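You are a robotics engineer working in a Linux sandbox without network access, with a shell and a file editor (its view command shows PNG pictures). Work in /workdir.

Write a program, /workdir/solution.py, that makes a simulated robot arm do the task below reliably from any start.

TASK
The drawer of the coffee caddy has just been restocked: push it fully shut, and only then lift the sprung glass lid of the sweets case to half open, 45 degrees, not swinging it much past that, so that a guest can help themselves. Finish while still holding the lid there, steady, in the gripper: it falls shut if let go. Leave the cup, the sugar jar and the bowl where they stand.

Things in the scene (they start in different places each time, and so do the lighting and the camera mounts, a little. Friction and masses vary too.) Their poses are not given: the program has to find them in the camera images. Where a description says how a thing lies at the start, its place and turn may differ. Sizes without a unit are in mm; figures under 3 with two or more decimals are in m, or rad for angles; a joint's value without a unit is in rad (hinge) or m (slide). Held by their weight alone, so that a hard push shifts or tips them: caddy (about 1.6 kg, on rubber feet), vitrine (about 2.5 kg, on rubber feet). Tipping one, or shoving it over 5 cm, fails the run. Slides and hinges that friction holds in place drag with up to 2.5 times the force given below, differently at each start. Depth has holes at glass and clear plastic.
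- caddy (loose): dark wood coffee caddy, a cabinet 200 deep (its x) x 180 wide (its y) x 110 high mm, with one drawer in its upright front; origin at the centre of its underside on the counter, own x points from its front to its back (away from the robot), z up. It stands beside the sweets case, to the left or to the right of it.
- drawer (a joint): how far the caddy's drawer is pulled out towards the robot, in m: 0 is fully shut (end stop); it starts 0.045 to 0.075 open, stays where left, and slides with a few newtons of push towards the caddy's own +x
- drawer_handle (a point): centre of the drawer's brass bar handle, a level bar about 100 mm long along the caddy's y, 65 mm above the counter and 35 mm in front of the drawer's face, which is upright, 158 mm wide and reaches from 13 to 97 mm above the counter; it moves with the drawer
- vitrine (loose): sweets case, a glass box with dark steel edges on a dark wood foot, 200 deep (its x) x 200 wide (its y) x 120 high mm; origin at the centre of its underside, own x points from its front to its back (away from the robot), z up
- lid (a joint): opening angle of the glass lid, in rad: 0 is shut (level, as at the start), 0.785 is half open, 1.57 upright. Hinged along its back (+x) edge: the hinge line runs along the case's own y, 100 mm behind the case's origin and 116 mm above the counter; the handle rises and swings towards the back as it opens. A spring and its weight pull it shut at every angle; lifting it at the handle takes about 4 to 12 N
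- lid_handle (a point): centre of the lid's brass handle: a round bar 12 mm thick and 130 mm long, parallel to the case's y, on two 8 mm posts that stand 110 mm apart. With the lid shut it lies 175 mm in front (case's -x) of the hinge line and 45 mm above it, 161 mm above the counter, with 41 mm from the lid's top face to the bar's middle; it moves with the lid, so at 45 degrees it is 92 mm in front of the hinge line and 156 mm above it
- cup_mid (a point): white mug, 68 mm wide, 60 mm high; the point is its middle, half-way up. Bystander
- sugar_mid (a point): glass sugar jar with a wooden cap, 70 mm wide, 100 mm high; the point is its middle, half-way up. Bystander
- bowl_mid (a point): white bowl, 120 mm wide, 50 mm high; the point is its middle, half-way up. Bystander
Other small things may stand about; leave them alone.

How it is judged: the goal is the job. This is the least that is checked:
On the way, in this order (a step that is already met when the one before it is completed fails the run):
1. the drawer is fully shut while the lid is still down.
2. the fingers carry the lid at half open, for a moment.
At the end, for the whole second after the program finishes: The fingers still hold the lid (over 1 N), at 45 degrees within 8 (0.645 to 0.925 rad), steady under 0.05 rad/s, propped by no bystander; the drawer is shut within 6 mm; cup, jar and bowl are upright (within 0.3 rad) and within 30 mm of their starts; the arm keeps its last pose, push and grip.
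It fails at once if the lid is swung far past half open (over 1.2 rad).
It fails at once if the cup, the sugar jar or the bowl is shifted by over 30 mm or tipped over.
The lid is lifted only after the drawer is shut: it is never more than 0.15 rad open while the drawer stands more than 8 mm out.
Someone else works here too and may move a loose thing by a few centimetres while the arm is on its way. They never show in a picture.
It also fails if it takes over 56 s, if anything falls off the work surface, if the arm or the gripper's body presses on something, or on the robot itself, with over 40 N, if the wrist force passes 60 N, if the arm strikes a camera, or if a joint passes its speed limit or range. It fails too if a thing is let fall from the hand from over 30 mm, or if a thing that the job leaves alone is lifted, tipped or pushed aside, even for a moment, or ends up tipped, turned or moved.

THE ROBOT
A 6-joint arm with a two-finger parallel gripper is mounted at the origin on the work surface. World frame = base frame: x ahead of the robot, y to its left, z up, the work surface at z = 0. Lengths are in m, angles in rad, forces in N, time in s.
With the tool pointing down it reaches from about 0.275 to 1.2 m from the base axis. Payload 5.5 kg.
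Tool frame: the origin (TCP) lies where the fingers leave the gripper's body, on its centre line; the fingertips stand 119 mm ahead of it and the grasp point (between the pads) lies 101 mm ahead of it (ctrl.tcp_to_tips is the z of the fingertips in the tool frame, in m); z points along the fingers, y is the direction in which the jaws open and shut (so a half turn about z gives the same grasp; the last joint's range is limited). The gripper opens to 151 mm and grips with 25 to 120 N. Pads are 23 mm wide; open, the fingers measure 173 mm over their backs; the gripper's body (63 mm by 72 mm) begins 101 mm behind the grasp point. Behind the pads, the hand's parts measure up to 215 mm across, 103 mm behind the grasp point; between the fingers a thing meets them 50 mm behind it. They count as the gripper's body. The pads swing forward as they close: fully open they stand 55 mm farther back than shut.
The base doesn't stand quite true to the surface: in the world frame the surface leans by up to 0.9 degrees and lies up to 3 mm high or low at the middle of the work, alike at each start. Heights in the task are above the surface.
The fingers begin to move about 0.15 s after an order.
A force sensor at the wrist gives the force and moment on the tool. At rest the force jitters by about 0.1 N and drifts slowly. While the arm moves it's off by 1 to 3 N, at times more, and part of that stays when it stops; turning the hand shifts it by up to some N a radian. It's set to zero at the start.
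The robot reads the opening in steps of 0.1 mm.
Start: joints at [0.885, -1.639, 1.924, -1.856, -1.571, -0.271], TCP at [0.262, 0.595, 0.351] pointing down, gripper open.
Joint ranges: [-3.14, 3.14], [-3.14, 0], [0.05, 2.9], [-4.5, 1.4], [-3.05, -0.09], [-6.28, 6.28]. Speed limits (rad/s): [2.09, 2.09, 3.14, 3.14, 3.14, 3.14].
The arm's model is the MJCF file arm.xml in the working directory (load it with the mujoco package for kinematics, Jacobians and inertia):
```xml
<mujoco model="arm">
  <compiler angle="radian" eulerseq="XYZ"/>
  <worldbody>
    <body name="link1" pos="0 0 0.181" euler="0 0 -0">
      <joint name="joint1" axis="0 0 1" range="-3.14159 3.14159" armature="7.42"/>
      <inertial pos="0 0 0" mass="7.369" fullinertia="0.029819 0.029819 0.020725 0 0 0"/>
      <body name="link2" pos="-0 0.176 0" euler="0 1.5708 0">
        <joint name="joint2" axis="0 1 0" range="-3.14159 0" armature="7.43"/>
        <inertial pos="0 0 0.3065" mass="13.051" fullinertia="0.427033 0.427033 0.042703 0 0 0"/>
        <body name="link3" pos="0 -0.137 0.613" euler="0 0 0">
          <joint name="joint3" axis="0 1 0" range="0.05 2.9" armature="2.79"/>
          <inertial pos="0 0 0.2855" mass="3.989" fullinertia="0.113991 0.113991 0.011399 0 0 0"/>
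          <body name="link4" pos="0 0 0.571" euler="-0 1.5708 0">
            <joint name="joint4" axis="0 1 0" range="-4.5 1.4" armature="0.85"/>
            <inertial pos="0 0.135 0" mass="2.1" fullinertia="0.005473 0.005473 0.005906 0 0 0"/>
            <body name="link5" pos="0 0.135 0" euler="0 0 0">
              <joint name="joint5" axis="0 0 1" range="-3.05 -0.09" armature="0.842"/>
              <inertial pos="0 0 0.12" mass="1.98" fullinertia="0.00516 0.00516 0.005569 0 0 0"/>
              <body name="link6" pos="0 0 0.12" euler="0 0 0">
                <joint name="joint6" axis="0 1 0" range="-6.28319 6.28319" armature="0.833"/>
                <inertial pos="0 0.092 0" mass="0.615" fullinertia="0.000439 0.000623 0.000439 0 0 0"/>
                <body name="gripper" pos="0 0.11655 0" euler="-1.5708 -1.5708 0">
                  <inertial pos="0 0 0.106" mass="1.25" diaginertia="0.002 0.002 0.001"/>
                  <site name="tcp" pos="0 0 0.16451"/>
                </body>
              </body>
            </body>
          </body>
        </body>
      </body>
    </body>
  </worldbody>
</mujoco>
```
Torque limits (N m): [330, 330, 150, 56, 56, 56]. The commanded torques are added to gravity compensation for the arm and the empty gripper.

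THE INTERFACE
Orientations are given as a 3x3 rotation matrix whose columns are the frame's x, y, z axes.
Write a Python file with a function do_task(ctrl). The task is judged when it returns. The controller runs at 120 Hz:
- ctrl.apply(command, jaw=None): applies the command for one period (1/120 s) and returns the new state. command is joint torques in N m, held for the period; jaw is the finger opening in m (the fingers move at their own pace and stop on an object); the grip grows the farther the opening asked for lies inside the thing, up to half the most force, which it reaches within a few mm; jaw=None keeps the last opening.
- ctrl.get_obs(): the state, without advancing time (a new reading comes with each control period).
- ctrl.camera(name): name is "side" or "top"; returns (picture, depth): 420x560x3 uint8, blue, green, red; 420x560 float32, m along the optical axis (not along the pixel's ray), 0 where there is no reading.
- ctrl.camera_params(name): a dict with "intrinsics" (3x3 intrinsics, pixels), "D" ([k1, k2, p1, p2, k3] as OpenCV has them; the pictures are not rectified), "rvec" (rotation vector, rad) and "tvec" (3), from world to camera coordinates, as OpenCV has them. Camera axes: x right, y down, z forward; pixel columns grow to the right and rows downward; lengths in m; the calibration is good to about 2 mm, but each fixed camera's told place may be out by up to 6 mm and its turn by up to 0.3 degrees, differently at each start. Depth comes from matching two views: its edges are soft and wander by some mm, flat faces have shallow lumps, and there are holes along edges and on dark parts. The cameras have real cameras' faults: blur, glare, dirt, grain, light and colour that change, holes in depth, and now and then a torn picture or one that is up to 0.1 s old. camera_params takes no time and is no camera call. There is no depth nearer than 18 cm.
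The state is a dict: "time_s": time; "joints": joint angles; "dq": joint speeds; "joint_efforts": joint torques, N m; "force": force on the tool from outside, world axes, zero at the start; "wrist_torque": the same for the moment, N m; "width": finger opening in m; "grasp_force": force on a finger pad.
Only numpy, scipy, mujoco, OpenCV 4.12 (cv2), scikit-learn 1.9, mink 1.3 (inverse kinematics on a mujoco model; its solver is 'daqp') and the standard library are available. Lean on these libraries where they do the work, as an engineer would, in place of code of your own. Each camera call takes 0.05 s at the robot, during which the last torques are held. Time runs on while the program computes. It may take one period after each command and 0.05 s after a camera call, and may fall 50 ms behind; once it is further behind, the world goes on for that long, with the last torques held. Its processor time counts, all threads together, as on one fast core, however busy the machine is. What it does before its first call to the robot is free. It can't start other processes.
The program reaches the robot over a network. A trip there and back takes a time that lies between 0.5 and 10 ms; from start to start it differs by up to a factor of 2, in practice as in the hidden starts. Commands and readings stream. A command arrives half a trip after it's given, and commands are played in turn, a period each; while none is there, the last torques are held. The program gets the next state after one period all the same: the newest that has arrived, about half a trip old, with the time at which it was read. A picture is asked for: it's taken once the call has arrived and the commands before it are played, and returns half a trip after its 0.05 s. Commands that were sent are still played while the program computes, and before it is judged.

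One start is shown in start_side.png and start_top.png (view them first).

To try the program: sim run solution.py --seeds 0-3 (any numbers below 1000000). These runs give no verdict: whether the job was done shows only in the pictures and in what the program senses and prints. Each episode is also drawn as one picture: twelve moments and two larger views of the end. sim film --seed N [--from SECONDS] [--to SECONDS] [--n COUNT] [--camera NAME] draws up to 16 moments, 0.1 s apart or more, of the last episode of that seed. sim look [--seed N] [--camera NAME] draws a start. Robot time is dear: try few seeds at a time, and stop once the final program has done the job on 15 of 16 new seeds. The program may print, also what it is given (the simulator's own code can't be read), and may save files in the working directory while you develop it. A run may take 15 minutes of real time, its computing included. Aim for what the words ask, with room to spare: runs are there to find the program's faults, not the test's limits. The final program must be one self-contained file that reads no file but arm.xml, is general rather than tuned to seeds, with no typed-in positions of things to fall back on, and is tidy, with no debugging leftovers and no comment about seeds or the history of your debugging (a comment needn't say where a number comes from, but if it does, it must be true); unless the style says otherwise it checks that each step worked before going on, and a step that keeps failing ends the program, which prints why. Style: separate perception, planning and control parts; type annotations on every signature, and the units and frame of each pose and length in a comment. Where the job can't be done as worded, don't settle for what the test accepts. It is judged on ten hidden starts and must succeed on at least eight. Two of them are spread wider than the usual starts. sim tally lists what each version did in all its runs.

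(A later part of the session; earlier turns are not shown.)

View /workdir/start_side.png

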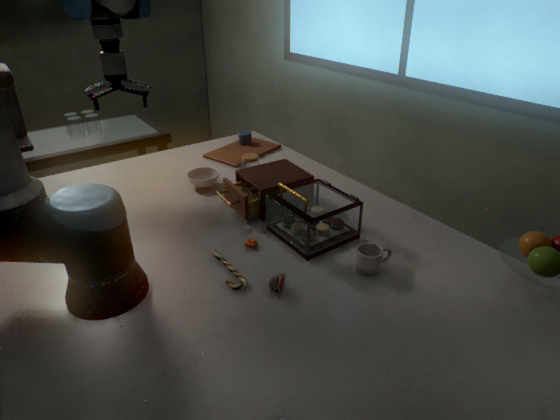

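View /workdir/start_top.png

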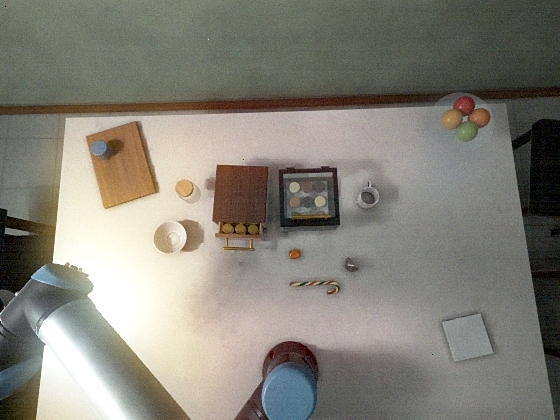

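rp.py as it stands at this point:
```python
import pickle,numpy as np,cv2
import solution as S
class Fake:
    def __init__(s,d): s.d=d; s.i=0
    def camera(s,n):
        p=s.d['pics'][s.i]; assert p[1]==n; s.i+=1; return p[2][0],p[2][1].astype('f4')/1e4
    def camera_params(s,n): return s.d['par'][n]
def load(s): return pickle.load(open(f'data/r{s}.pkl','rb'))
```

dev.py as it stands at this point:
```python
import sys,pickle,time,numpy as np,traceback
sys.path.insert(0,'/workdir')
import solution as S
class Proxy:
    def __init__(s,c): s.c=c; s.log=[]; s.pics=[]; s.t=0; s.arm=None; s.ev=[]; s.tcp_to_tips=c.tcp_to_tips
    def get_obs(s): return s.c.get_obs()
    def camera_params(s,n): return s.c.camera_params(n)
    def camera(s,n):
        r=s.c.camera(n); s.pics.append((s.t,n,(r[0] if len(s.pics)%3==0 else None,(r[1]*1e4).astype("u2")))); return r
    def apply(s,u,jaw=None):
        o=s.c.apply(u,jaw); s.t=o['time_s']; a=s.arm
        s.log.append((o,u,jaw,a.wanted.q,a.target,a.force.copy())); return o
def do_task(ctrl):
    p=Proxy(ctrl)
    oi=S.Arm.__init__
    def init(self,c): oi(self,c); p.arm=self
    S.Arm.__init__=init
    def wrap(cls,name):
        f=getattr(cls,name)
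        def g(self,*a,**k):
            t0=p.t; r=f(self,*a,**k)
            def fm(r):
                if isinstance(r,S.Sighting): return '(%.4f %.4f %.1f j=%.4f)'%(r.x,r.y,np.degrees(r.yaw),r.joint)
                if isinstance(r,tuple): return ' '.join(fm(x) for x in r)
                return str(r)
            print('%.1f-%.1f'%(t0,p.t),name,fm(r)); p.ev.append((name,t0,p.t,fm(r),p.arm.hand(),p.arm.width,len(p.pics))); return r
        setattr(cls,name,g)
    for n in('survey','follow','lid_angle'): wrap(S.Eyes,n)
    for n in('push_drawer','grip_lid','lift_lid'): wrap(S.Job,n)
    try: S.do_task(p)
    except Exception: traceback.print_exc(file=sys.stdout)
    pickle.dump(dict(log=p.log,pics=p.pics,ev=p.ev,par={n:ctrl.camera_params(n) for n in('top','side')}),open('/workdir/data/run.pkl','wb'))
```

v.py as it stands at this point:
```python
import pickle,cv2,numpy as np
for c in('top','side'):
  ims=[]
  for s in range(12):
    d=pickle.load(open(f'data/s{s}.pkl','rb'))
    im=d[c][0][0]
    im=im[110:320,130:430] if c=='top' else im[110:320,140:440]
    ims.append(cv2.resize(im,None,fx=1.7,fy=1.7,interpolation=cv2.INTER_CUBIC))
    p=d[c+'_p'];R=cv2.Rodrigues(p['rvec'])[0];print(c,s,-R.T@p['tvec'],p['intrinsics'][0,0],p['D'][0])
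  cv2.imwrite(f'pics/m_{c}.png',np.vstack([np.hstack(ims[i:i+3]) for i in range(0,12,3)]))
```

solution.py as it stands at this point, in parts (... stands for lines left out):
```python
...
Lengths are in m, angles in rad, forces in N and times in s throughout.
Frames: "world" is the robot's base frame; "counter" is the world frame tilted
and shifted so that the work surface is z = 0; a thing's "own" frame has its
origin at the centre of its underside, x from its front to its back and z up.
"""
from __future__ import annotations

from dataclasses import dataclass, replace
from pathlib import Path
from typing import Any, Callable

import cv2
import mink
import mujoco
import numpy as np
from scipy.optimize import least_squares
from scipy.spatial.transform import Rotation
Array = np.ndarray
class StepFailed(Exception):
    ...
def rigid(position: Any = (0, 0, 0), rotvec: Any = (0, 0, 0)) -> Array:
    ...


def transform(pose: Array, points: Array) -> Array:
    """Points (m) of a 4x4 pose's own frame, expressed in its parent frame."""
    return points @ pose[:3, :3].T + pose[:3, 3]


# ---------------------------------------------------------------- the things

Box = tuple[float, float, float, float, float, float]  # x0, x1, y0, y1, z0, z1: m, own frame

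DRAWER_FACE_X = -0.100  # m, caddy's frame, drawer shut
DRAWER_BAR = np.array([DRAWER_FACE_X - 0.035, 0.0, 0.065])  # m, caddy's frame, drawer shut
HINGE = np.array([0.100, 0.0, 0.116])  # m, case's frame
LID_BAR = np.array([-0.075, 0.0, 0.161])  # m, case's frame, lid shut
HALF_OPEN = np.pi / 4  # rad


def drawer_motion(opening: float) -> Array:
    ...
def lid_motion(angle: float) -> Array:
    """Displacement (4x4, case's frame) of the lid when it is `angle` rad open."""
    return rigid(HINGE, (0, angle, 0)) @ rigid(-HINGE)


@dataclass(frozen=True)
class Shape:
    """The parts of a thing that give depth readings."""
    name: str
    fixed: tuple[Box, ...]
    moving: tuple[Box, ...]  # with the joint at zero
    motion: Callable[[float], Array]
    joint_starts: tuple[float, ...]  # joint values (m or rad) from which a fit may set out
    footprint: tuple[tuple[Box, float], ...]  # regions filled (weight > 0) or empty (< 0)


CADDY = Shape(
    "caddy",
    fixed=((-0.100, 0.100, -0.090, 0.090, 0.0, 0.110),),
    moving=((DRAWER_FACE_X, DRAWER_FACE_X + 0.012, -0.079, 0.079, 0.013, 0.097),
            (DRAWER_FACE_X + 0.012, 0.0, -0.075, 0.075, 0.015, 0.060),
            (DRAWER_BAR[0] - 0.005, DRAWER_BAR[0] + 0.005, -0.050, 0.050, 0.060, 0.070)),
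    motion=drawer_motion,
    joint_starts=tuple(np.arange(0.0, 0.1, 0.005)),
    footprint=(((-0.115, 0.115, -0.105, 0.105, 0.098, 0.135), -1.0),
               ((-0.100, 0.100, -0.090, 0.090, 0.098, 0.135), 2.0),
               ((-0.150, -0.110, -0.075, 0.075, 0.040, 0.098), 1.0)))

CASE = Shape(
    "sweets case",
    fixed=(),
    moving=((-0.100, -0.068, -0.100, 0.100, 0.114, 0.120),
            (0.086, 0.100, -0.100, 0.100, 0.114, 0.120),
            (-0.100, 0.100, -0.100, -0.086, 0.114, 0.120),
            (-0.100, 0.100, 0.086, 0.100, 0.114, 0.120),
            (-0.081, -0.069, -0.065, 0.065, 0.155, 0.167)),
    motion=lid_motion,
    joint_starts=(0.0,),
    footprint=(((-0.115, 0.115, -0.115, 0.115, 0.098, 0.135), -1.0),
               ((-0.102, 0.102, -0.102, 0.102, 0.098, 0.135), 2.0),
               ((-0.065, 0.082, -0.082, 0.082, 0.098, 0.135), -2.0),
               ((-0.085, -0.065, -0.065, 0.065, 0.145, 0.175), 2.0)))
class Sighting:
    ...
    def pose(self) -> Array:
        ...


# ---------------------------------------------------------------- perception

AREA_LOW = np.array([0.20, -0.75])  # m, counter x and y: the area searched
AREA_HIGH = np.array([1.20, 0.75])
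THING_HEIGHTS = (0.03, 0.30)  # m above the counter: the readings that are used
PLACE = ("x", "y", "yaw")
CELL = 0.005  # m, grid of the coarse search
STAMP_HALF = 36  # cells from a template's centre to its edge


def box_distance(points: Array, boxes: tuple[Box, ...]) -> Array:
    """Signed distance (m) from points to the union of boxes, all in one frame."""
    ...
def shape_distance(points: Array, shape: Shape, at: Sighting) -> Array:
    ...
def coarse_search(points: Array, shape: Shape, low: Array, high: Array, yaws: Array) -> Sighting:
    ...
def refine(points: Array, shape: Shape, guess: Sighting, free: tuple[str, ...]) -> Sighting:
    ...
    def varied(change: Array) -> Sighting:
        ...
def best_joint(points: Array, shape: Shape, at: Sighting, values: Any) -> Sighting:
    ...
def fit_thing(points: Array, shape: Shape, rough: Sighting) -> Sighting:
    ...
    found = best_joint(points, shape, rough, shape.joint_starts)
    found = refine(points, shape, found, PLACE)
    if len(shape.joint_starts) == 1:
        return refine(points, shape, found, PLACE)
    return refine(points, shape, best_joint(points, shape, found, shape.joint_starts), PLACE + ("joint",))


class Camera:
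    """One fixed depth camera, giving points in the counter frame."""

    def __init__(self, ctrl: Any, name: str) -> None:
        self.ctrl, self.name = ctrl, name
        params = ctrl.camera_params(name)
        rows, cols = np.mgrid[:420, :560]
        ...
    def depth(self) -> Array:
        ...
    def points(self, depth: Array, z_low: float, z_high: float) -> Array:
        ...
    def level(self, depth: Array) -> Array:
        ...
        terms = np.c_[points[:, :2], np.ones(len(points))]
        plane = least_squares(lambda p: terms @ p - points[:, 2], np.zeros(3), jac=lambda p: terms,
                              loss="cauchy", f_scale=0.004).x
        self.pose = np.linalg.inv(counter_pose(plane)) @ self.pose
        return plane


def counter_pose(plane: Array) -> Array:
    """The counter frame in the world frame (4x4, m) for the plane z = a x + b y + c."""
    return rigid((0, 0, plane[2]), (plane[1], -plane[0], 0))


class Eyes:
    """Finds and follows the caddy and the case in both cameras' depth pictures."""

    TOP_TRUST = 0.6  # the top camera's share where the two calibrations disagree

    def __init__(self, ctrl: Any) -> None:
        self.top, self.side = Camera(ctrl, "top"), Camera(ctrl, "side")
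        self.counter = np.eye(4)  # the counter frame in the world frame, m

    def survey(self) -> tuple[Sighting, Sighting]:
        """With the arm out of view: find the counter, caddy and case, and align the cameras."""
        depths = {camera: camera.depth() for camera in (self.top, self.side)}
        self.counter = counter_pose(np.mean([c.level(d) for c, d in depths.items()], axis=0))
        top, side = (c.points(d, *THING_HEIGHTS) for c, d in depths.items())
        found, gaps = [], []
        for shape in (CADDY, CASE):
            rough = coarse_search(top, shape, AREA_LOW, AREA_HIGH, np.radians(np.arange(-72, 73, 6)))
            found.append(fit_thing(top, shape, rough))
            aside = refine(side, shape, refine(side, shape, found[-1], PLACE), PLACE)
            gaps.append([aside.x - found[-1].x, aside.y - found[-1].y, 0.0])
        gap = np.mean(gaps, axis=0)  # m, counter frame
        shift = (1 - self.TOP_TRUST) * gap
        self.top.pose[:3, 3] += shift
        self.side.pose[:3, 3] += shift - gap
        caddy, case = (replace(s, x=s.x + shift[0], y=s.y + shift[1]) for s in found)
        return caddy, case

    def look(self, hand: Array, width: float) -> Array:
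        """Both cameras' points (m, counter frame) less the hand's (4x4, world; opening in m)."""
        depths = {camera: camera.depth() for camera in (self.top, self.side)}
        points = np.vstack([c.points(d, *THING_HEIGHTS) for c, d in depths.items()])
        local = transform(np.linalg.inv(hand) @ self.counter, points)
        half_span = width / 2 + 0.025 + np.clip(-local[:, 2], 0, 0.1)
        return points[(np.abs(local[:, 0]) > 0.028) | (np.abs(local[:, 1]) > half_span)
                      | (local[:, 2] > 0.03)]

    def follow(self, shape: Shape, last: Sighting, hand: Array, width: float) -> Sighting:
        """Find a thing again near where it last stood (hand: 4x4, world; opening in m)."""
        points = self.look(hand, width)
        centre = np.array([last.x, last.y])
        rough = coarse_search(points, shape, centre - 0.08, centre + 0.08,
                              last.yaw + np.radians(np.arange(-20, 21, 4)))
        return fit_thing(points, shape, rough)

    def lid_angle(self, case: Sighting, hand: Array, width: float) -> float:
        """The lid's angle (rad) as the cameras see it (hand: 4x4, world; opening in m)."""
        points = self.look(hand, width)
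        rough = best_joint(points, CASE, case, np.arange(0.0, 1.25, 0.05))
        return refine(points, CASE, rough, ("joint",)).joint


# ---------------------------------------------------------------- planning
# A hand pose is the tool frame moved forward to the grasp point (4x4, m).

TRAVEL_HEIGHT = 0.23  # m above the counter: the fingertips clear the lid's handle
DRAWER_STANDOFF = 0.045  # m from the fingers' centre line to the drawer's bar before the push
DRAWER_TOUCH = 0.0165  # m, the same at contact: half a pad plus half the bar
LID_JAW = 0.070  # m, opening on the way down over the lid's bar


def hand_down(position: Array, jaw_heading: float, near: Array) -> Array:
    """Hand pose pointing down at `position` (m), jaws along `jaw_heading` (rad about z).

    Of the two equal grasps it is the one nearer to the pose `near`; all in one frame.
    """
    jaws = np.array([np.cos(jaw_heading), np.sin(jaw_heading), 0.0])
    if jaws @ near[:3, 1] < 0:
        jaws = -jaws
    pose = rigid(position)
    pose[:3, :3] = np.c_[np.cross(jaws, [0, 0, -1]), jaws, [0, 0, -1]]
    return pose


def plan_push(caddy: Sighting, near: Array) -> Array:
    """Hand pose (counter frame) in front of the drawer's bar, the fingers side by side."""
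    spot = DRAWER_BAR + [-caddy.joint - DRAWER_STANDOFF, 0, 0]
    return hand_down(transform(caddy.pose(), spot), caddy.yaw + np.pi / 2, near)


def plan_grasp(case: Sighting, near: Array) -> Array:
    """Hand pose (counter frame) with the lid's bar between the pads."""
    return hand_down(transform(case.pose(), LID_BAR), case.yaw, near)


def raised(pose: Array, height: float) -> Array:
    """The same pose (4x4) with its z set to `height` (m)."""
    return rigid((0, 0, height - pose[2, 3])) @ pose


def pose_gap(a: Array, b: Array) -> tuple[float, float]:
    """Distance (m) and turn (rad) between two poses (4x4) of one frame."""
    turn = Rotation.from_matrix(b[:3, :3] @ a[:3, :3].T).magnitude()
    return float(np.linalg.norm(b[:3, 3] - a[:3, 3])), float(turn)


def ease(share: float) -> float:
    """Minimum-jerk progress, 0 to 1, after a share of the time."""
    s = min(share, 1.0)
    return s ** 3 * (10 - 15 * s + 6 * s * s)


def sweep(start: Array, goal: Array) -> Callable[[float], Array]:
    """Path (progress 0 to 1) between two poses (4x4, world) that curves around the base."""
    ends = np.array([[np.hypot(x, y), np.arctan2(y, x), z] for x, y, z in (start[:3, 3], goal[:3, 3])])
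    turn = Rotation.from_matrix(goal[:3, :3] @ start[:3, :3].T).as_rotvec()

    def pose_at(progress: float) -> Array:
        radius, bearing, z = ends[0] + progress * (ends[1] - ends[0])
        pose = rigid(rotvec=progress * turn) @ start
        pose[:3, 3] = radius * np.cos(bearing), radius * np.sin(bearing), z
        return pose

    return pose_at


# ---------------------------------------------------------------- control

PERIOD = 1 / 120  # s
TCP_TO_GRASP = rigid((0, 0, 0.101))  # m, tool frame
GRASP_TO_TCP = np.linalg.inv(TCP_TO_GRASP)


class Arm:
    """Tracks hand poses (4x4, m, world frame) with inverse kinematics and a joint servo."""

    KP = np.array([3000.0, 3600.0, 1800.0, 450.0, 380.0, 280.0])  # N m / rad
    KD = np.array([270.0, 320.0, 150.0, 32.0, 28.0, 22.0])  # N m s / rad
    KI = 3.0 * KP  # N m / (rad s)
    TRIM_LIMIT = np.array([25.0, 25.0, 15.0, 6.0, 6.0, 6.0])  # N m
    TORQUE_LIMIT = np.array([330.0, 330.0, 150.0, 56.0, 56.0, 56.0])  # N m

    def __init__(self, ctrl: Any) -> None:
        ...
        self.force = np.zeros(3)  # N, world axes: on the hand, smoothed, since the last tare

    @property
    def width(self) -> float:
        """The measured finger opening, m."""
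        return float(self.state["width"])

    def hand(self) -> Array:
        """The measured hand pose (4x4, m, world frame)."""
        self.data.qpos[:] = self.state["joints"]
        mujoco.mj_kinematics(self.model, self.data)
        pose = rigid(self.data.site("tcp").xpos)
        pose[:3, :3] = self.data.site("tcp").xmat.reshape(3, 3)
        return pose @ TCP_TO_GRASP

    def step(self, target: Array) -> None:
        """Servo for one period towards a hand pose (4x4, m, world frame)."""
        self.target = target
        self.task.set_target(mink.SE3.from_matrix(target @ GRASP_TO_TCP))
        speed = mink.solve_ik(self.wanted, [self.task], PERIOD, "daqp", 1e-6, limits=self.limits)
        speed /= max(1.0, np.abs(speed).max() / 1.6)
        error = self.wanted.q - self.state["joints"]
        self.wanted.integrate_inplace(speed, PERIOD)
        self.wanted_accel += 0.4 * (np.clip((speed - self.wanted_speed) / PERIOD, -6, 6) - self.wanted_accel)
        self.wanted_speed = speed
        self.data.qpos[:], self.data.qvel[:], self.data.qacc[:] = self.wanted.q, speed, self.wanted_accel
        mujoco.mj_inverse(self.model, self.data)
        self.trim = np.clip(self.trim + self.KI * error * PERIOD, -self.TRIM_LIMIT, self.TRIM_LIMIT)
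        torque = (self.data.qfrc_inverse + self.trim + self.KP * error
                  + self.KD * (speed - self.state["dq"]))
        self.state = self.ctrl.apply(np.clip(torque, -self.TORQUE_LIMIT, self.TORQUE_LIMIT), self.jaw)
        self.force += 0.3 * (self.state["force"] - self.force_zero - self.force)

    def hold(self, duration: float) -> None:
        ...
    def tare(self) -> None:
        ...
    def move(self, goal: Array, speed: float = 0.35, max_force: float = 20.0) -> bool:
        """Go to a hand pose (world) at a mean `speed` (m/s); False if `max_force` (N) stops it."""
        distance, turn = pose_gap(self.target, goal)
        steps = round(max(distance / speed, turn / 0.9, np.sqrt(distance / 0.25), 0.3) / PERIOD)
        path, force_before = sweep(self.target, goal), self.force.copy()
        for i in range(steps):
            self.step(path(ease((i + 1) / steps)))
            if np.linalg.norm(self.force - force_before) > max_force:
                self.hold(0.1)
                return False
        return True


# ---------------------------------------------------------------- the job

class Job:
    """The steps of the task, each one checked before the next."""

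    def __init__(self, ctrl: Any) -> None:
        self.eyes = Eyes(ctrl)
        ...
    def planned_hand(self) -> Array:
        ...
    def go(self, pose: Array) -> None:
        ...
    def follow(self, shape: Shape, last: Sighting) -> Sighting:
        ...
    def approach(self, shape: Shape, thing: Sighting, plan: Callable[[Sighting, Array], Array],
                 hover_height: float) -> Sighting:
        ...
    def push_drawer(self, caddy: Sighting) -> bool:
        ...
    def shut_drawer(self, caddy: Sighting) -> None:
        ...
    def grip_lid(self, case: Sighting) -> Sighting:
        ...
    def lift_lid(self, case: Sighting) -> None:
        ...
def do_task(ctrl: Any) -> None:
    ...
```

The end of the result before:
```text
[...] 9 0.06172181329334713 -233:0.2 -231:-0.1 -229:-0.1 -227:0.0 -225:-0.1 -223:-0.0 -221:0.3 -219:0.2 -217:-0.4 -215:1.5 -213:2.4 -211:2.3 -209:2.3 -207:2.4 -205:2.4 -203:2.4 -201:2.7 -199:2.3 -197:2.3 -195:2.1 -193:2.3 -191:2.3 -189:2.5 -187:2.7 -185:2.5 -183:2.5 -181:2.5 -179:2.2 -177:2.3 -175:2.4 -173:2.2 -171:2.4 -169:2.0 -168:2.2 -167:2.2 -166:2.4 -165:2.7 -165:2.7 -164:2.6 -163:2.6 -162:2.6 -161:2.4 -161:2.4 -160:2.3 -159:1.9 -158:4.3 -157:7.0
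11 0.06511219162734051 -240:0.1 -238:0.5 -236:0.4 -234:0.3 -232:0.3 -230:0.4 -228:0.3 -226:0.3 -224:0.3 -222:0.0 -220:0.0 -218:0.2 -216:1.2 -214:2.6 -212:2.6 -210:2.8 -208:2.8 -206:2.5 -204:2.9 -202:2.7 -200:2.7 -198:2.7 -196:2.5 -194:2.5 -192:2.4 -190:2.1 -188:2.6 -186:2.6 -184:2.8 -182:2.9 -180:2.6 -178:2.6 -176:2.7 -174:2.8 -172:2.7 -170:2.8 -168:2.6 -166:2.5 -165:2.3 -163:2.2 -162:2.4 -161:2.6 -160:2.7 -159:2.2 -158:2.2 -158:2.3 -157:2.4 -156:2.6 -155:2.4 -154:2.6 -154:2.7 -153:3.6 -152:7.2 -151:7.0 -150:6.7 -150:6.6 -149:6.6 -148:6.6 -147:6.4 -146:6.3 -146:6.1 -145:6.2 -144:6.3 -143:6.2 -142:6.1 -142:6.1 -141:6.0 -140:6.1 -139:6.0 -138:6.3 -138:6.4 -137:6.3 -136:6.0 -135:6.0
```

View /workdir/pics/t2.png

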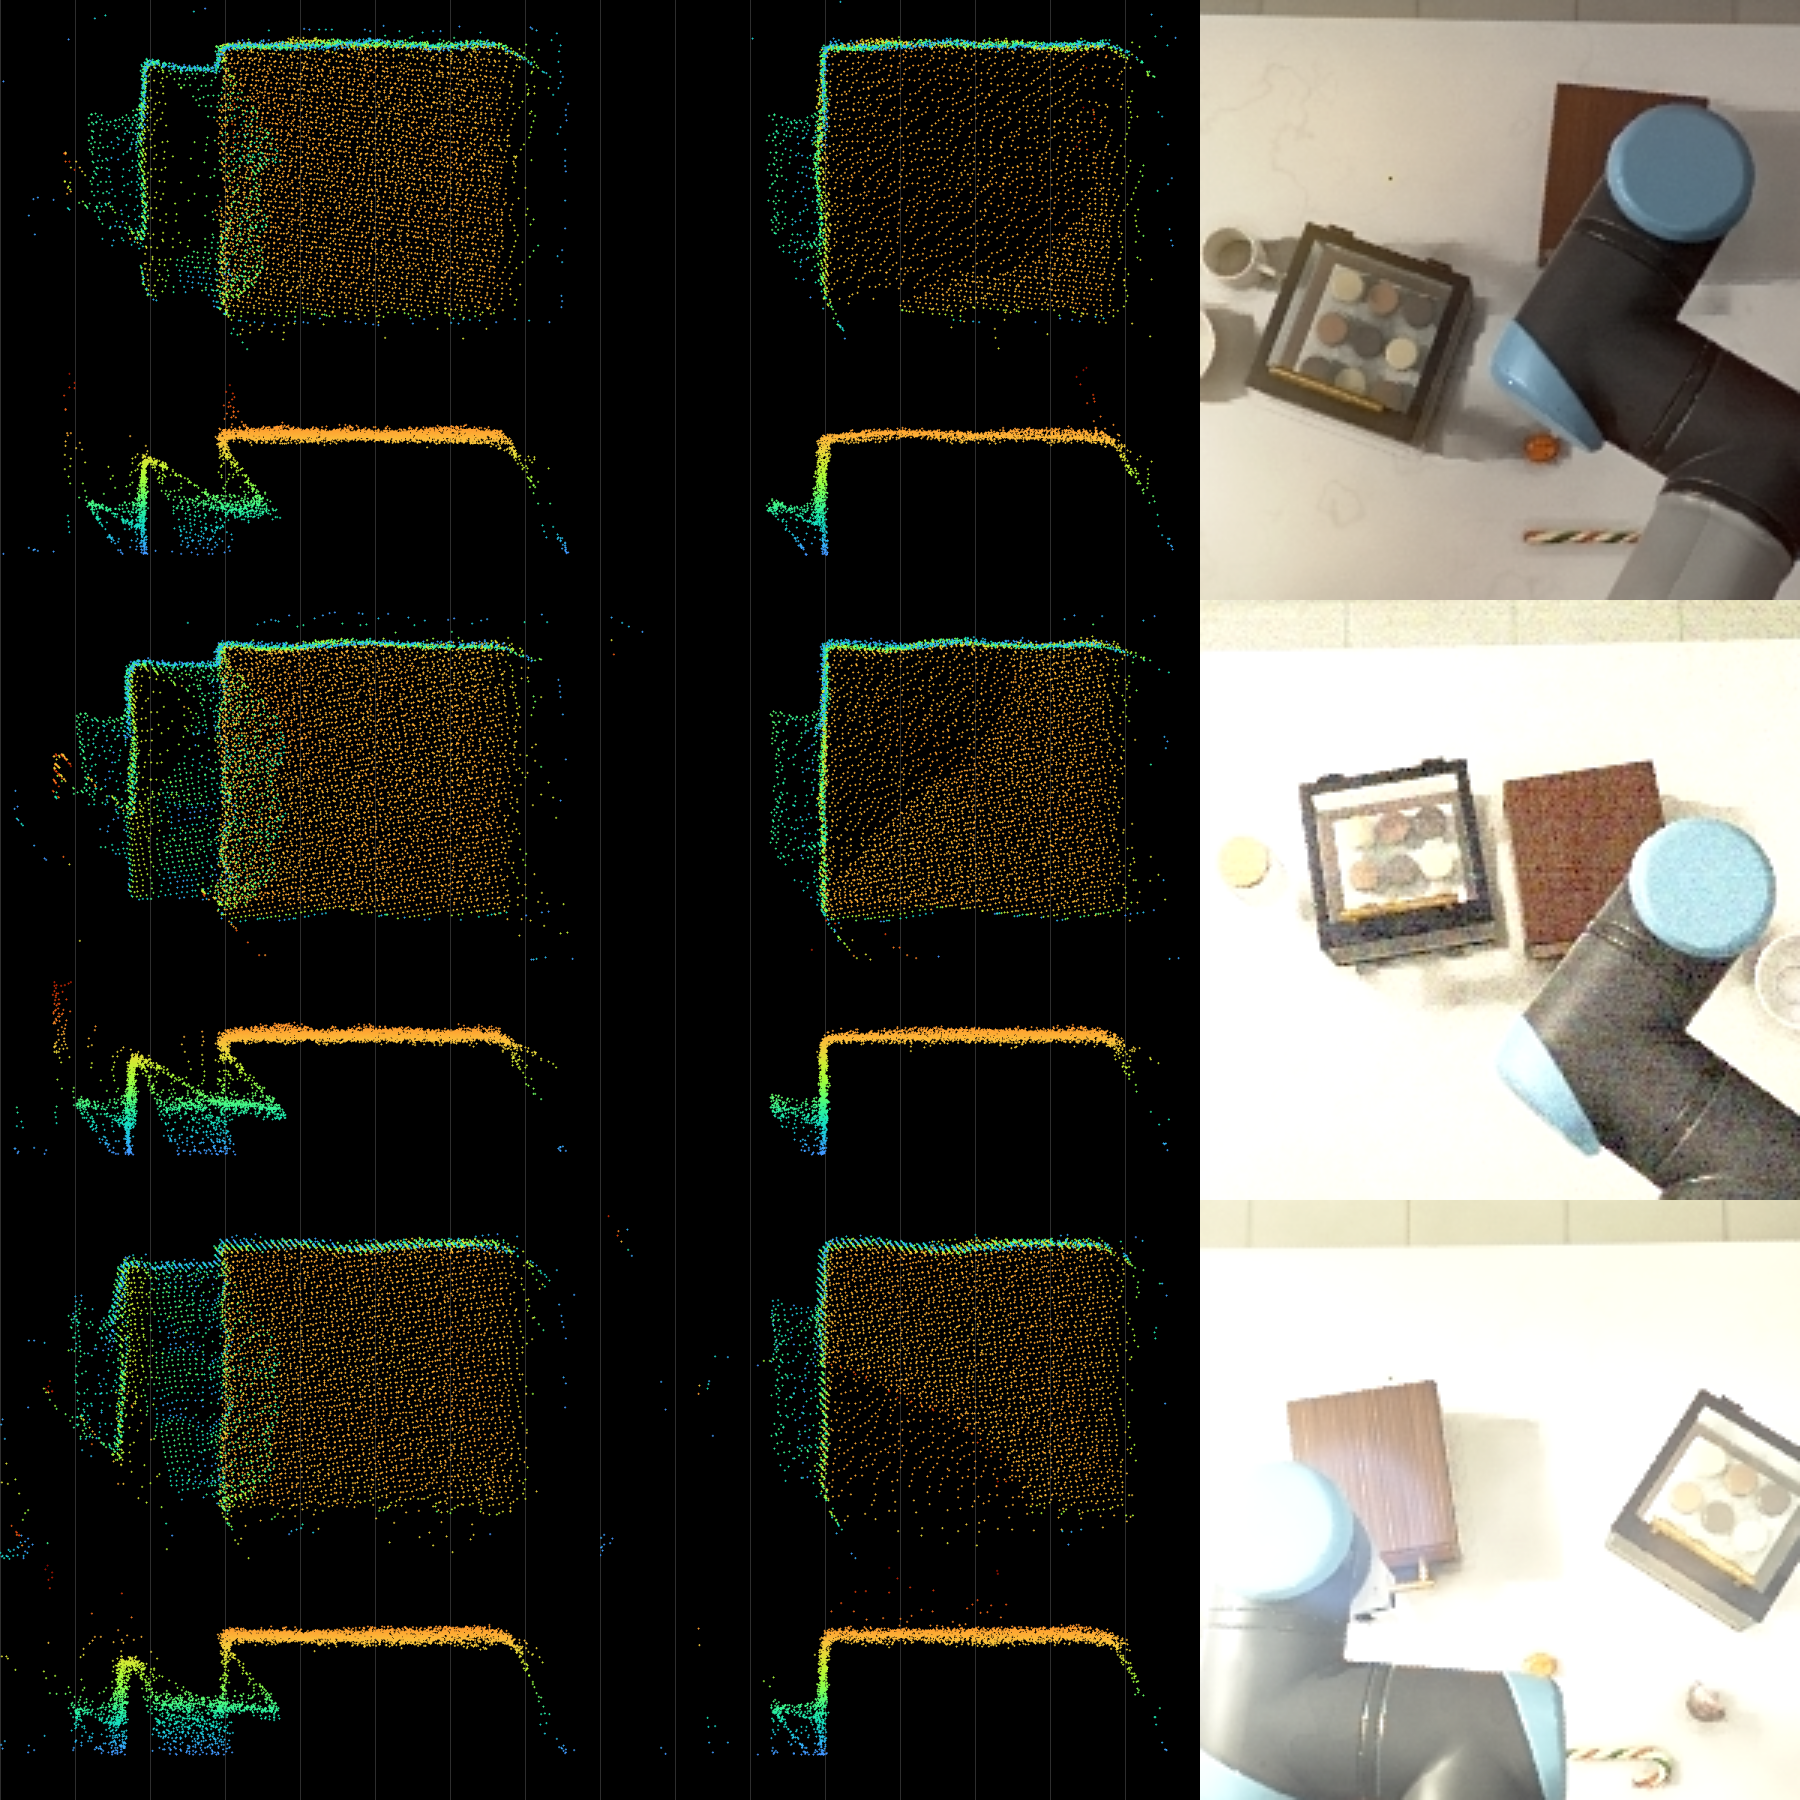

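```bash
cd /workdir; python - <<'E'
s=open('solution.py').read()
def rep(a,b):
    global s
    assert s.count(a)==1,a
    s=s.replace(a,b)
def between(a,b,new):
    global s
    i=s.index(a); j=s.index(b,i) if b else len(s)
    s=s[:i]+new+s[j:]
rep("DRAWER_FACE_X = -0.100 ","DRAWER_FACE_X = -0.102 ")
between("    fixed=((-0.100, 0.100, -0.090","    motion=drawer_motion",'''    fixed=((-0.100, 0.100, -0.090, 0.090, 0.100, 0.110),  # top
           (-0.100, 0.100, -0.090, -0.080, 0.0, 0.110),  # walls
           (-0.100, 0.100, 0.080, 0.090, 0.0, 0.110)),
    moving=((DRAWER_FACE_X, DRAWER_FACE_X + 0.002, -0.079, 0.079, 0.013, 0.097),  # face
            (DRAWER_FACE_X, 0.0, -0.075, 0.075, 0.015, 0.060),  # body
            (DRAWER_BAR[0] - 0.005, DRAWER_BAR[0] + 0.005, -0.050, 0.050, 0.060, 0.070)),
''')
rep("moving=((-0.100, -0.068, -0.100, 0.100, 0.114, 0.120),","moving=((-0.100, -0.068, -0.100, 0.100, 0.114, 0.120),  # the lid's four rails")
rep("(-0.081, -0.069, -0.065, 0.065, 0.155, 0.167)),","(-0.081, -0.069, -0.065, 0.065, 0.155, 0.167)),  # bar")
rep('PLACE = ("x", "y", "yaw")','PLACE = ("x", "y", "yaw")  # the fields of a sighting that say where a thing stands')
between("class Camera:","# ---------------------------------------------------------------- planning",'''def counter_pose(plane: Array) -> Array:
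    """The counter frame in the world frame (4x4, m) for the plane z = a x + b y + c."""
    return rigid((0, 0, plane[2]), (plane[1], -plane[0], 0))


class Camera:
    """One fixed depth camera, giving points in the counter frame."""

    def __init__(self, ctrl: Any, name: str) -> None:
        self.ctrl, self.name = ctrl, name
        params = ctrl.camera_params(name)
        rows, cols = np.mgrid[:420, :560]
        pixels = np.stack([cols, rows], -1).reshape(-1, 1, 2).astype(np.float32)
        flat = cv2.undistortPoints(pixels, params["intrinsics"], params["D"]).reshape(-1, 2)
        self.rays = np.c_[flat, np.ones(len(flat))]  # camera frame, at unit depth
        self.told_pose = np.linalg.inv(rigid(params["tvec"], params["rvec"]))  # m, world frame
        self.pose = self.told_pose.copy()  # m, counter frame once level() has run

    def depth(self, steady: Callable[[], None]) -> Array:
        """Median of three depth pictures (m, flattened), so that a torn one does no harm."""
        pictures = []
        for _ in range(3):
            pictures.append(self.ctrl.camera(self.name)[1].ravel())
            steady()
        a, b, c = pictures
        return np.maximum(np.minimum(a, b), np.minimum(np.maximum(a, b), c))

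    def points(self, depth: Array, heights: tuple[float, float] = THING_HEIGHTS) -> Array:
        """Readings in the search area between two heights (m, in the frame of self.pose)."""
        height = depth * (self.rays @ self.pose[2, :3]) + self.pose[2, 3]
        keep = (depth > 0) & (height > heights[0]) & (height < heights[1])
        points = transform(self.pose, self.rays[keep] * depth[keep, None])
        return points[np.all((points[:, :2] > AREA_LOW) & (points[:, :2] < AREA_HIGH), axis=1)]

    def level(self, depth: Array) -> Array:
        """Move to the counter frame; returns (a, b, c) of z = a x + b y + c (m, world frame)."""
        self.pose = self.told_pose
        points = self.points(depth, (-0.03, 0.03))[::8]
        if len(points) < 500:
            raise StepFailed(f"the {self.name} camera does not see the counter")
        terms = np.c_[points[:, :2], np.ones(len(points))]
        plane = least_squares(lambda p: terms @ p - points[:, 2], np.zeros(3), jac=lambda p: terms,
                              loss="cauchy", f_scale=0.004).x
        self.pose = np.linalg.inv(counter_pose(plane)) @ self.told_pose
        return plane


class Eyes:
    """Finds and follows the caddy and the case in both cameras' depth pictures."""

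    TOP_TRUST = 0.6  # the top camera's share where the two calibrations disagree

    def __init__(self, ctrl: Any, steady: Callable[[], None]) -> None:
        """`steady` is called between pictures, so that the arm's servo keeps running."""
        self.top, self.side = Camera(ctrl, "top"), Camera(ctrl, "side")
        self.steady = steady
        self.counter = np.eye(4)  # the counter frame in the world frame, m
        self.clutter = np.empty((0, 3))  # m, counter frame: what stands about, less the caddy

    def survey(self) -> tuple[Sighting, Sighting]:
        """With the arm out of view: find the counter, caddy and case, and align the cameras."""
        depths = {camera: camera.depth(self.steady) for camera in (self.top, self.side)}
        self.counter = counter_pose(np.mean([c.level(d) for c, d in depths.items()], axis=0))
        top, side = (c.points(d) for c, d in depths.items())
        found, gaps = [], []
        for shape in (CADDY, CASE):
            rough = coarse_search(np.vstack([top, side]), shape, AREA_LOW, AREA_HIGH,
                                  np.radians(np.arange(-72, 73, 6)))
            self.steady()
            found.append(fit_thing(top, shape, rough))
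            aside = refine(side, shape, refine(side, shape, found[-1], PLACE), PLACE)
            gaps.append([aside.x - found[-1].x, aside.y - found[-1].y, 0.0])
        if pose_gap(found[0].pose(), found[1].pose())[0] < 0.17:
            raise StepFailed("the caddy and the sweets case cannot be told apart")
        gap = np.mean(gaps, axis=0)  # m, counter frame: side camera's view less the top one's
        shift = (1 - self.TOP_TRUST) * gap
        self.top.pose[:3, 3] += shift
        self.side.pose[:3, 3] += shift - gap
        self.clutter = top[shape_distance(top, CADDY, found[0]) > 0.04] + shift
        caddy, case = (replace(s, x=s.x + shift[0], y=s.y + shift[1]) for s in found)
        return caddy, case

    def look(self, hand: Array, width: float) -> Array:
        """Both cameras' points (m, counter frame) less the hand's (4x4, world; opening in m)."""
        points = np.vstack([c.points(c.depth(self.steady)) for c in (self.top, self.side)])
        local = transform(np.linalg.inv(hand) @ self.counter, points)
        half_span = width / 2 + 0.025 + np.clip(-local[:, 2], 0, 0.1)
        return points[(np.abs(local[:, 0]) > 0.028) | (np.abs(local[:, 1]) > half_span)
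                      | (local[:, 2] > 0.03)]

    def follow(self, shape: Shape, last: Sighting, hand: Array, width: float) -> Sighting:
        """Find a thing again near where it last stood (hand: 4x4, world; opening in m)."""
        points = self.look(hand, width)
        centre = np.array([last.x, last.y])
        rough = coarse_search(points, shape, centre - 0.08, centre + 0.08,
                              last.yaw + np.radians(np.arange(-20, 21, 4)))
        self.steady()
        return fit_thing(points, shape, rough)

    def lid_angle(self, case: Sighting, hand: Array, width: float) -> float:
        """The lid's angle (rad) as the cameras see it (hand: 4x4, world; opening in m)."""
        points = self.look(hand, width)
        rough = best_joint(points, CASE, case, np.arange(0.0, 1.25, 0.05))
        return refine(points, CASE, rough, ("joint",)).joint


''')
between("def pose_gap(","def ease(","")
rep("# ---------------------------------------------------------------- the things",'''def pose_gap(a: Array, b: Array) -> tuple[float, float]:
    """Distance (m) and turn (rad) between two poses (4x4) of one frame."""
    turn = Rotation.from_matrix(b[:3, :3] @ a[:3, :3].T).magnitude()
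    return float(np.linalg.norm(b[:3, 3] - a[:3, 3])), float(turn)


# ---------------------------------------------------------------- the things''')
between("TRAVEL_HEIGHT =","def hand_down",'''TRAVEL_HEIGHT = 0.23  # m above the counter: the fingertips clear the lid's handle
DRAWER_HOVER = 0.15  # m above the counter: the fingertips clear the caddy's top
DRAWER_TOUCH = 0.0175  # m from the fingers' centre line to the bar's when they touch
LID_JAW = 0.070  # m, opening on the way down over the lid's bar
INNER_REACH = 0.29  # m from the base axis: the hand is kept outside this


''')
between("def plan_push","def raised",'''def plan_push(caddy: Sighting, near: Array, clutter: Array) -> Array:
    """Hand pose in front of the drawer's bar, fingers side by side, clear of the clutter.

    The result, the pose `near` and the clutter's points are in the counter frame (m).
    """
    def room(spot: Array) -> float:
        """Free space (m) around a spot (counter frame), counted up to what is ample."""
        to_clutter = np.linalg.norm(clutter[:, :2] - spot[:2], axis=1).min(initial=0.04)
        return min(to_clutter, 0.04 + np.hypot(*spot[:2]) - INNER_REACH)

    spots = [transform(caddy.pose(), DRAWER_BAR + [-caddy.joint - back, aside, 0.002])
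             for back in (0.045, 0.032) for aside in (0.0, -0.02, 0.02)]
    return hand_down(max(spots, key=room), caddy.yaw + np.pi / 2, near)


def plan_grasp(case: Sighting, near: Array) -> Array:
    """Hand pose with the lid's bar between the pads; it and `near` are in the counter frame.

    The hand turns with the lid, away from the robot, so at a far case it
    starts leaning towards the robot to save reach.
    """
    bar = transform(case.pose(), LID_BAR)
    lean = np.interp(np.hypot(*bar[:2]), [0.45, 0.70], [0.0, 0.3])  # rad
    pose = rigid(rotvec=-lean * case.pose()[:3, 1]) @ hand_down(bar, case.yaw, near)
    pose[:3, 3] = bar
    return pose


def plan_lift(case: Array, hand: Array) -> Callable[[float], Array]:
    """The lid's frame (4x4, world) by its angle (rad), for a hand that holds the shut lid's bar.

    Only the turn of `case` (4x4, world) is used: the hand (4x4, world) knows
    better than the cameras where the bar is.
    """
    anchored = rigid(hand[:3, 3] - transform(case, LID_BAR)) @ case
    return lambda angle: anchored @ lid_motion(angle)


''')
rep('''    TORQUE_LIMIT = np.array([330.0, 330.0, 150.0, 56.0, 56.0, 56.0])  # N m
''','''    TORQUE_LIMIT = np.array([330.0, 330.0, 150.0, 56.0, 56.0, 56.0])  # N m
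    TOP_SPEED = np.array([1.6, 1.6, 2.4, 2.4, 2.4, 2.4])  # rad/s
''')
rep("speed /= max(1.0, np.abs(speed).max() / 1.6)","speed /= max(1.0, np.max(np.abs(speed) / self.TOP_SPEED))")
rep('''        self.wanted_accel += 0.4 * (np.clip((speed - self.wanted_speed) / PERIOD, -6, 6) - self.wanted_accel)
''','''        accel = np.clip((speed - self.wanted_speed) / PERIOD, -6, 6)
        self.wanted_accel += 0.4 * (accel - self.wanted_accel)
''')
rep("        self.data.qpos[:], self.data.qvel[:], self.data.qacc[:] = self.wanted.q, speed, self.wanted_accel\n","        self.data.qpos[:], self.data.qvel[:] = self.wanted.q, speed\n        self.data.qacc[:] = self.wanted_accel\n")
between("        steps = round(max(distance","        path, force_before",'''        spin = turn + abs(np.arctan2(*goal[1::-1, 3]) - np.arctan2(*self.target[1::-1, 3]))  # rad
        steps = round(max(distance / speed, spin / 1.1, np.sqrt(distance / 0.15), 0.4) / PERIOD)
''')
rep('''    def hand(self)''','''    def holds_bar(self) -> bool:
        """Whether the fingers are pressing on something about as thick as the lid's bar."""
        return 0.004 < self.width < 0.018 and self.state["grasp_force"] > 15

    def hand(self)''')
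between("# ---------------------------------------------------------------- the job",None,'''def beyond(value: float, dead_band: float) -> float:
    """The part of a value that lies outside +-dead_band."""
    return value - float(np.clip(value, -dead_band, dead_band))


def push_to_stop(arm: Arm, inward: Array, gap: float, opening: float, drags: list[float]) -> bool:
    """Cross `gap` (m) along `inward` (world) and push a drawer `opening` (m) in.

    The caddy slides under little more than the drawer's drag, so the end stop is
    taken from a small rise over that drag, whose samples (N) gather in `drags`.
    Returns whether it was felt.
    """
    course = inward - [0, 0, 0.05]  # the fingers' friction then presses the caddy on its feet
    arm.tare()
    start = arm.target
    travel, speed, touch, touched = 0.0, 0.0, gap, False  # m, m/s, m
    while (left := touch + opening - travel) > (-0.007 if touched else -0.014):
        push = -arm.force @ inward  # N
        if push > 1.2 and not touched:
            touched, touch = True, float(np.clip(travel, gap - 0.012, gap + 0.012))
        if left > 0.02 and push > 1.0:
            drags.append(push)
        if push > 15 or (left <= 0.02 and push > np.median(drags or [0.0]) + 2.2):
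            return True
        speed += np.clip((0.03 if left > 0.012 else 0.01) - speed, -0.1 * PERIOD, 0.1 * PERIOD)
        travel += speed * PERIOD
        arm.step(rigid(travel * course) @ start)
    return False


def close_on_bar(arm: Arm) -> None:
    """Shut the fingers, giving way along the jaws so that the hand centres itself on the bar."""
    arm.tare()
    touched = False
    while arm.jaw > 0:
        jaws = arm.target[:3, 1]  # world axes
        shove = beyond(arm.force @ jaws, 0.5)  # N
        touched = touched or abs(shove) > 1.0
        pace = 0.016 if touched or arm.jaw < 0.032 else 0.05  # m/s
        arm.jaw = max(0.0, arm.jaw - pace * PERIOD)
        arm.step(rigid(np.clip(0.0025 * shove, -0.025, 0.025) * PERIOD * jaws) @ arm.target)
    arm.hold(0.2)


class LidSwing:
    """Carries the gripped lid about its hinge, giving way a little across the arc."""

    OUTWARD = (LID_BAR - HINGE) / np.linalg.norm(LID_BAR - HINGE)  # lid's frame, hinge to bar
    PULL = 1.5  # N away from the hinge: it lessens the shove that could slide or tip the case
    MAX_GIVE = 0.007  # m
    MAX_FORCE = 25.0  # N

    def __init__(self, arm: Arm, lid_frame: Callable[[float], Array]) -> None:
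        self.arm, self.lid_frame = arm, lid_frame
        self.grip = np.linalg.inv(lid_frame(0.0)) @ arm.target  # the hand in the lid's frame, m
        self.give = np.zeros(3)  # m, lid's frame
        self.angle = 0.0  # rad

    def to(self, goal: float) -> bool:
        """Swing to an angle (rad); False if the bar is lost or the lid resists on the way up."""
        arm, start = self.arm, self.angle
        steps = round(max(abs(goal - start) / 0.2, 1.0) / PERIOD)
        for i in range(steps):
            self.angle = start + (goal - start) * ease((i + 1) / steps)
            lid = self.lid_frame(self.angle)
            force = arm.force @ lid[:3, :3]  # N, lid's frame
            strain = beyond(force @ self.OUTWARD + self.PULL, 1.0) * self.OUTWARD
            strain[1] = beyond(force[1], 2.0)
            self.give = np.clip(self.give + 0.001 * strain * PERIOD, -self.MAX_GIVE, self.MAX_GIVE)
            arm.step(lid @ rigid(self.give) @ self.grip)
            if not arm.holds_bar() or (goal > start and np.linalg.norm(force) > self.MAX_FORCE):
                return False
        return True


# ---------------------------------------------------------------- the job

TRIES = 3


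class Job:
    """The steps of the task, each one checked before the next."""

    def __init__(self, ctrl: Any) -> None:
        self.eyes = Eyes(ctrl, steady=lambda: self.arm.hold(0.025))
        self.arm = Arm(ctrl)

    def planned_hand(self) -> Array:
        """The last hand pose asked for (4x4, m, counter frame)."""
        return np.linalg.inv(self.eyes.counter) @ self.arm.target

    def go(self, pose: Array) -> None:
        """Move through free space to a hand pose (4x4, m, counter frame)."""
        if not self.arm.move(self.eyes.counter @ pose):
            raise StepFailed("the hand met something on its way")
        if pose_gap(self.arm.hand(), self.arm.target)[0] > 0.02:
            raise StepFailed("the arm cannot reach the place")

    def see(self, look: Callable[[], Any]) -> Any:
        """Come to rest and look, again if the pictures are of no use."""
        for _ in range(TRIES - 1):
            self.arm.hold(0.15)
            with suppress(StepFailed):
                return look()
        return look()

    def follow(self, shape: Shape, last: Sighting) -> Sighting:
        """Where a thing stands now (counter frame)."""
        return self.see(lambda: self.eyes.follow(shape, last, self.arm.hand(), self.arm.width))

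    def approach(self, shape: Shape, thing: Sighting, plan: Callable[[Sighting, Array], Array],
                 hover: float) -> Sighting:
        """Come down on the planned pose from the height `hover` (m), following a moved thing."""
        for _ in range(2 * TRIES):
            self.go(raised(plan(thing, self.planned_hand()), hover))
            thing = self.follow(shape, thing)
            goal = plan(thing, self.planned_hand())
            if pose_gap(self.planned_hand(), raised(goal, hover))[0] > 0.008:
                self.go(raised(goal, hover))
            self.arm.tare()
            if self.arm.move(self.eyes.counter @ goal, speed=0.06, max_force=6.0):
                before, thing = thing, self.follow(shape, thing)
                distance, turn = pose_gap(before.pose(), thing.pose())
                if distance < 0.008 and turn < 0.06:
                    return thing
            self.go(raised(self.planned_hand(), hover))
        raise StepFailed(f"the hand could not be placed at the {shape.name}")

    def shut_drawer(self, caddy: Sighting) -> None:
        """Push the drawer to its end stop and see that it is shut."""
        plan = partial(plan_push, clutter=self.eyes.clutter)
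        drags: list[float] = []  # N
        stops_felt = 0
        self.arm.jaw = 0.0
        self.go(raised(plan(caddy, self.planned_hand()), TRAVEL_HEIGHT))
        for _ in range(TRIES):
            caddy = self.approach(CADDY, caddy, plan, DRAWER_HOVER)
            frame = self.eyes.counter @ caddy.pose()  # the caddy's frame in the world
            hand_x = transform(np.linalg.inv(frame), self.arm.target[:3, 3])[0]  # m, caddy's frame
            gap = DRAWER_BAR[0] - caddy.joint - DRAWER_TOUCH - hand_x
            stops_felt += push_to_stop(self.arm, frame[:3, 0], gap, caddy.joint, drags)
            self.arm.hold(0.15)
            self.go(rigid(-0.02 * caddy.pose()[:3, 0]) @ self.planned_hand())
            self.go(raised(self.planned_hand(), TRAVEL_HEIGHT))
            caddy = self.follow(CADDY, caddy)
            # The surer the touch, the more of a reading is put down to the cameras' error.
            if caddy.joint < 0.003 * (1 + stops_felt):
                print("The drawer is shut.")
                return
        raise StepFailed(f"the drawer still looks {1000 * caddy.joint:.0f} mm open")

    def open_lid(self, case: Sighting) -> None:
        """Grip the lid's bar and lift it to half open, starting afresh if the grip fails."""
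        self.arm.jaw = LID_JAW
        for _ in range(TRIES):
            case = self.approach(CASE, case, plan_grasp, TRAVEL_HEIGHT)
            close_on_bar(self.arm)
            if self.arm.holds_bar():
                swing = LidSwing(self.arm, plan_lift(self.eyes.counter @ case.pose(), self.arm.target))
                if swing.to(HALF_OPEN):
                    self.confirm_lid(case, swing)
                    return
                swing.to(0.0)
            self.arm.jaw = LID_JAW
            self.arm.hold(0.7)
            self.go(raised(self.planned_hand(), max(TRAVEL_HEIGHT, self.planned_hand()[2, 3])))
        raise StepFailed("the lid could not be gripped and lifted")

    def confirm_lid(self, case: Sighting, swing: LidSwing) -> None:
        """See that the held lid is half open, making up for a small slip, and hold it still."""
        for _ in range(TRIES):
            angle = self.see(lambda: self.eyes.lid_angle(case, self.arm.hand(), self.arm.width))
            self.arm.hold(0.5)
            if not self.arm.holds_bar():
                raise StepFailed("the lid's bar slipped out of the fingers")
            if abs(angle - HALF_OPEN) < 0.06:
                print(f"Holding the lid at {np.degrees(angle):.0f} degrees.")
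                return
            swing.to(np.clip(swing.angle + HALF_OPEN - angle, HALF_OPEN - 0.08, HALF_OPEN + 0.08))
        self.arm.hold(0.5)
        raise StepFailed(f"the lid is held, but seems to stand at {np.degrees(angle):.0f} degrees")


def do_task(ctrl: Any) -> None:
    """Shut the drawer, then hold the lid half open."""
    job = Job(ctrl)
    try:
        caddy, case = job.see(job.eyes.survey)
        job.shut_drawer(caddy)
        job.open_lid(case)
    except StepFailed as reason:
        print(f"Stopped: {reason}.")
''')
rep("from dataclasses import dataclass, replace\n","from contextlib import suppress\nfrom dataclasses import dataclass, replace\nfrom functools import partial\n")
open('solution.py','w').write(s)
d=open('dev.py').read()
d=d.replace("for n in('push_drawer','grip_lid','lift_lid'): wrap(S.Job,n)","wrap(S,'push_to_stop'); wrap(S,'close_on_bar'); wrap(S.LidSwing,'to')")
open('dev.py','w').write(d)
E
cat > t3.py <<'E'
from rp import *
import sys
def fm(r): return '(%.4f %.4f %5.1f j=%.4f)'%(r.x,r.y,np.degrees(r.yaw),r.joint)
for s in sys.argv[1:]:
    d=load(s);f=Fake(d);e=S.Eyes(f,lambda:None);c,v=e.survey();print(s,fm(c),fm(v))
    for x in d['ev']:
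        if x[0]=='follow':
            q=S.Sighting(*[float(z) for z in x[3][1:-1].replace('j=','').split()])
            isc=np.hypot(q.x-c.x,q.y-c.y)<.1; f.i=x[6]-6
            if isc: print('   ',fm(e.follow(S.CADDY,c,x[4],x[5])))
class F2:
    def __init__(s,d): s.d=d; s.i=0
    def camera(s,n): s.i+=1; return s.d[n][s.i%4]
    def camera_params(s,n): return s.d[n+'_p']
for s in range(12):
    e=S.Eyes(F2(pickle.load(open(f'data/s{s}.pkl','rb'))),lambda:None);c,v=e.survey()
    p=S.plan_push(c,np.eye(4),e.clutter)
    print(s,fm(c),fm(v),S.transform(np.linalg.inv(c.pose()),p[:3,3]).round(3)+[c.joint,0,0],np.linalg.norm(e.clutter[:,:2]-p[:2,3],axis=1).min().round(3))
E
python t3.py 3 9 11
```

```text
3 (0.6980 -0.1135  -4.0 j=0.0492) (0.5311 0.1619 -17.9 j=0.0000)
    (0.6976 -0.1145  -5.2 j=0.0503)
    (0.6985 -0.1149  -5.3 j=0.0506)
    (0.7151 -0.1160  -5.0 j=0.0015)
9 (0.6393 -0.1076   6.7 j=0.0577) (0.6397 0.1223   8.2 j=0.0000)
    (0.6413 -0.1098   6.7 j=0.0596)
    (0.6403 -0.1107   7.0 j=0.0581)
    (0.6394 -0.1109   7.9 j=-0.0006)
11 (0.5966 0.1684   7.5 j=0.0624) (0.5646 -0.2430 -33.9 j=0.0000)
    (0.5983 0.1605   7.7 j=0.0658)
    (0.5970 0.1615   6.1 j=0.0644)
    (0.6130 0.1718   8.0 j=0.0012)
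0 (0.6409 0.0610  -9.0 j=0.0728) (0.6077 -0.2432  -9.3 j=0.0000) [-0.18218138  0.          0.067     ] 0.246
1 (0.6720 -0.0695  -2.0 j=0.0445) (0.5625 0.2184  16.4 j=0.0000) [-0.18152317  0.          0.067     ] 0.171
2 (0.5749 0.1327 -21.8 j=0.0599) (0.6136 -0.1444   6.5 j=0.0000) [-0.18214317  0.          0.067     ] 0.201
3 (0.6977 -0.1201  -5.2 j=0.0494) (0.5309 0.1609 -18.1 j=0.0000) [-0.18164396  0.          0.067     ] 0.155
4 (0.6952 0.1136   5.2 j=0.0613) (0.6560 -0.1233  -5.1 j=0.0000) [-0.18165231  0.          0.067     ] 0.157
5 (0.6166 -0.2523 -19.5 j=0.0757) (0.6077 0.1317   1.4 j=0.0000) [-0.1822624  0.         0.067    ] 0.239
6 (0.6798 0.0993 -10.8 j=0.0462) (0.6470 -0.1953  10.4 j=0.0000) [-0.18183008  0.          0.067     ] 0.129
7 (0.6785 -0.1063 -18.0 j=0.0589) (0.5600 0.2914   6.2 j=0.0000) [-0.18214939  0.          0.067     ] 0.203
8 (0.6234 0.2070   6.1 j=0.0575) (0.6290 -0.2668 -17.4 j=0.0000) [-0.18151016  0.          0.067     ] 0.155
9 (0.6337 -0.1075   6.6 j=0.0523) (0.6403 0.1227   7.7 j=0.0000) [-0.18171693  0.          0.067     ] 0.193
10 (0.7066 0.1119  -2.9 j=0.0724) (0.5731 -0.2366  17.4 j=0.0000) [-0.18157189  0.          0.067     ] 0.163
11 (0.5958 0.1687   7.9 j=0.0628) (0.5677 -0.2444 -33.2 j=0.0000) [-0.18222272  0.          0.067     ] 0.087
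```

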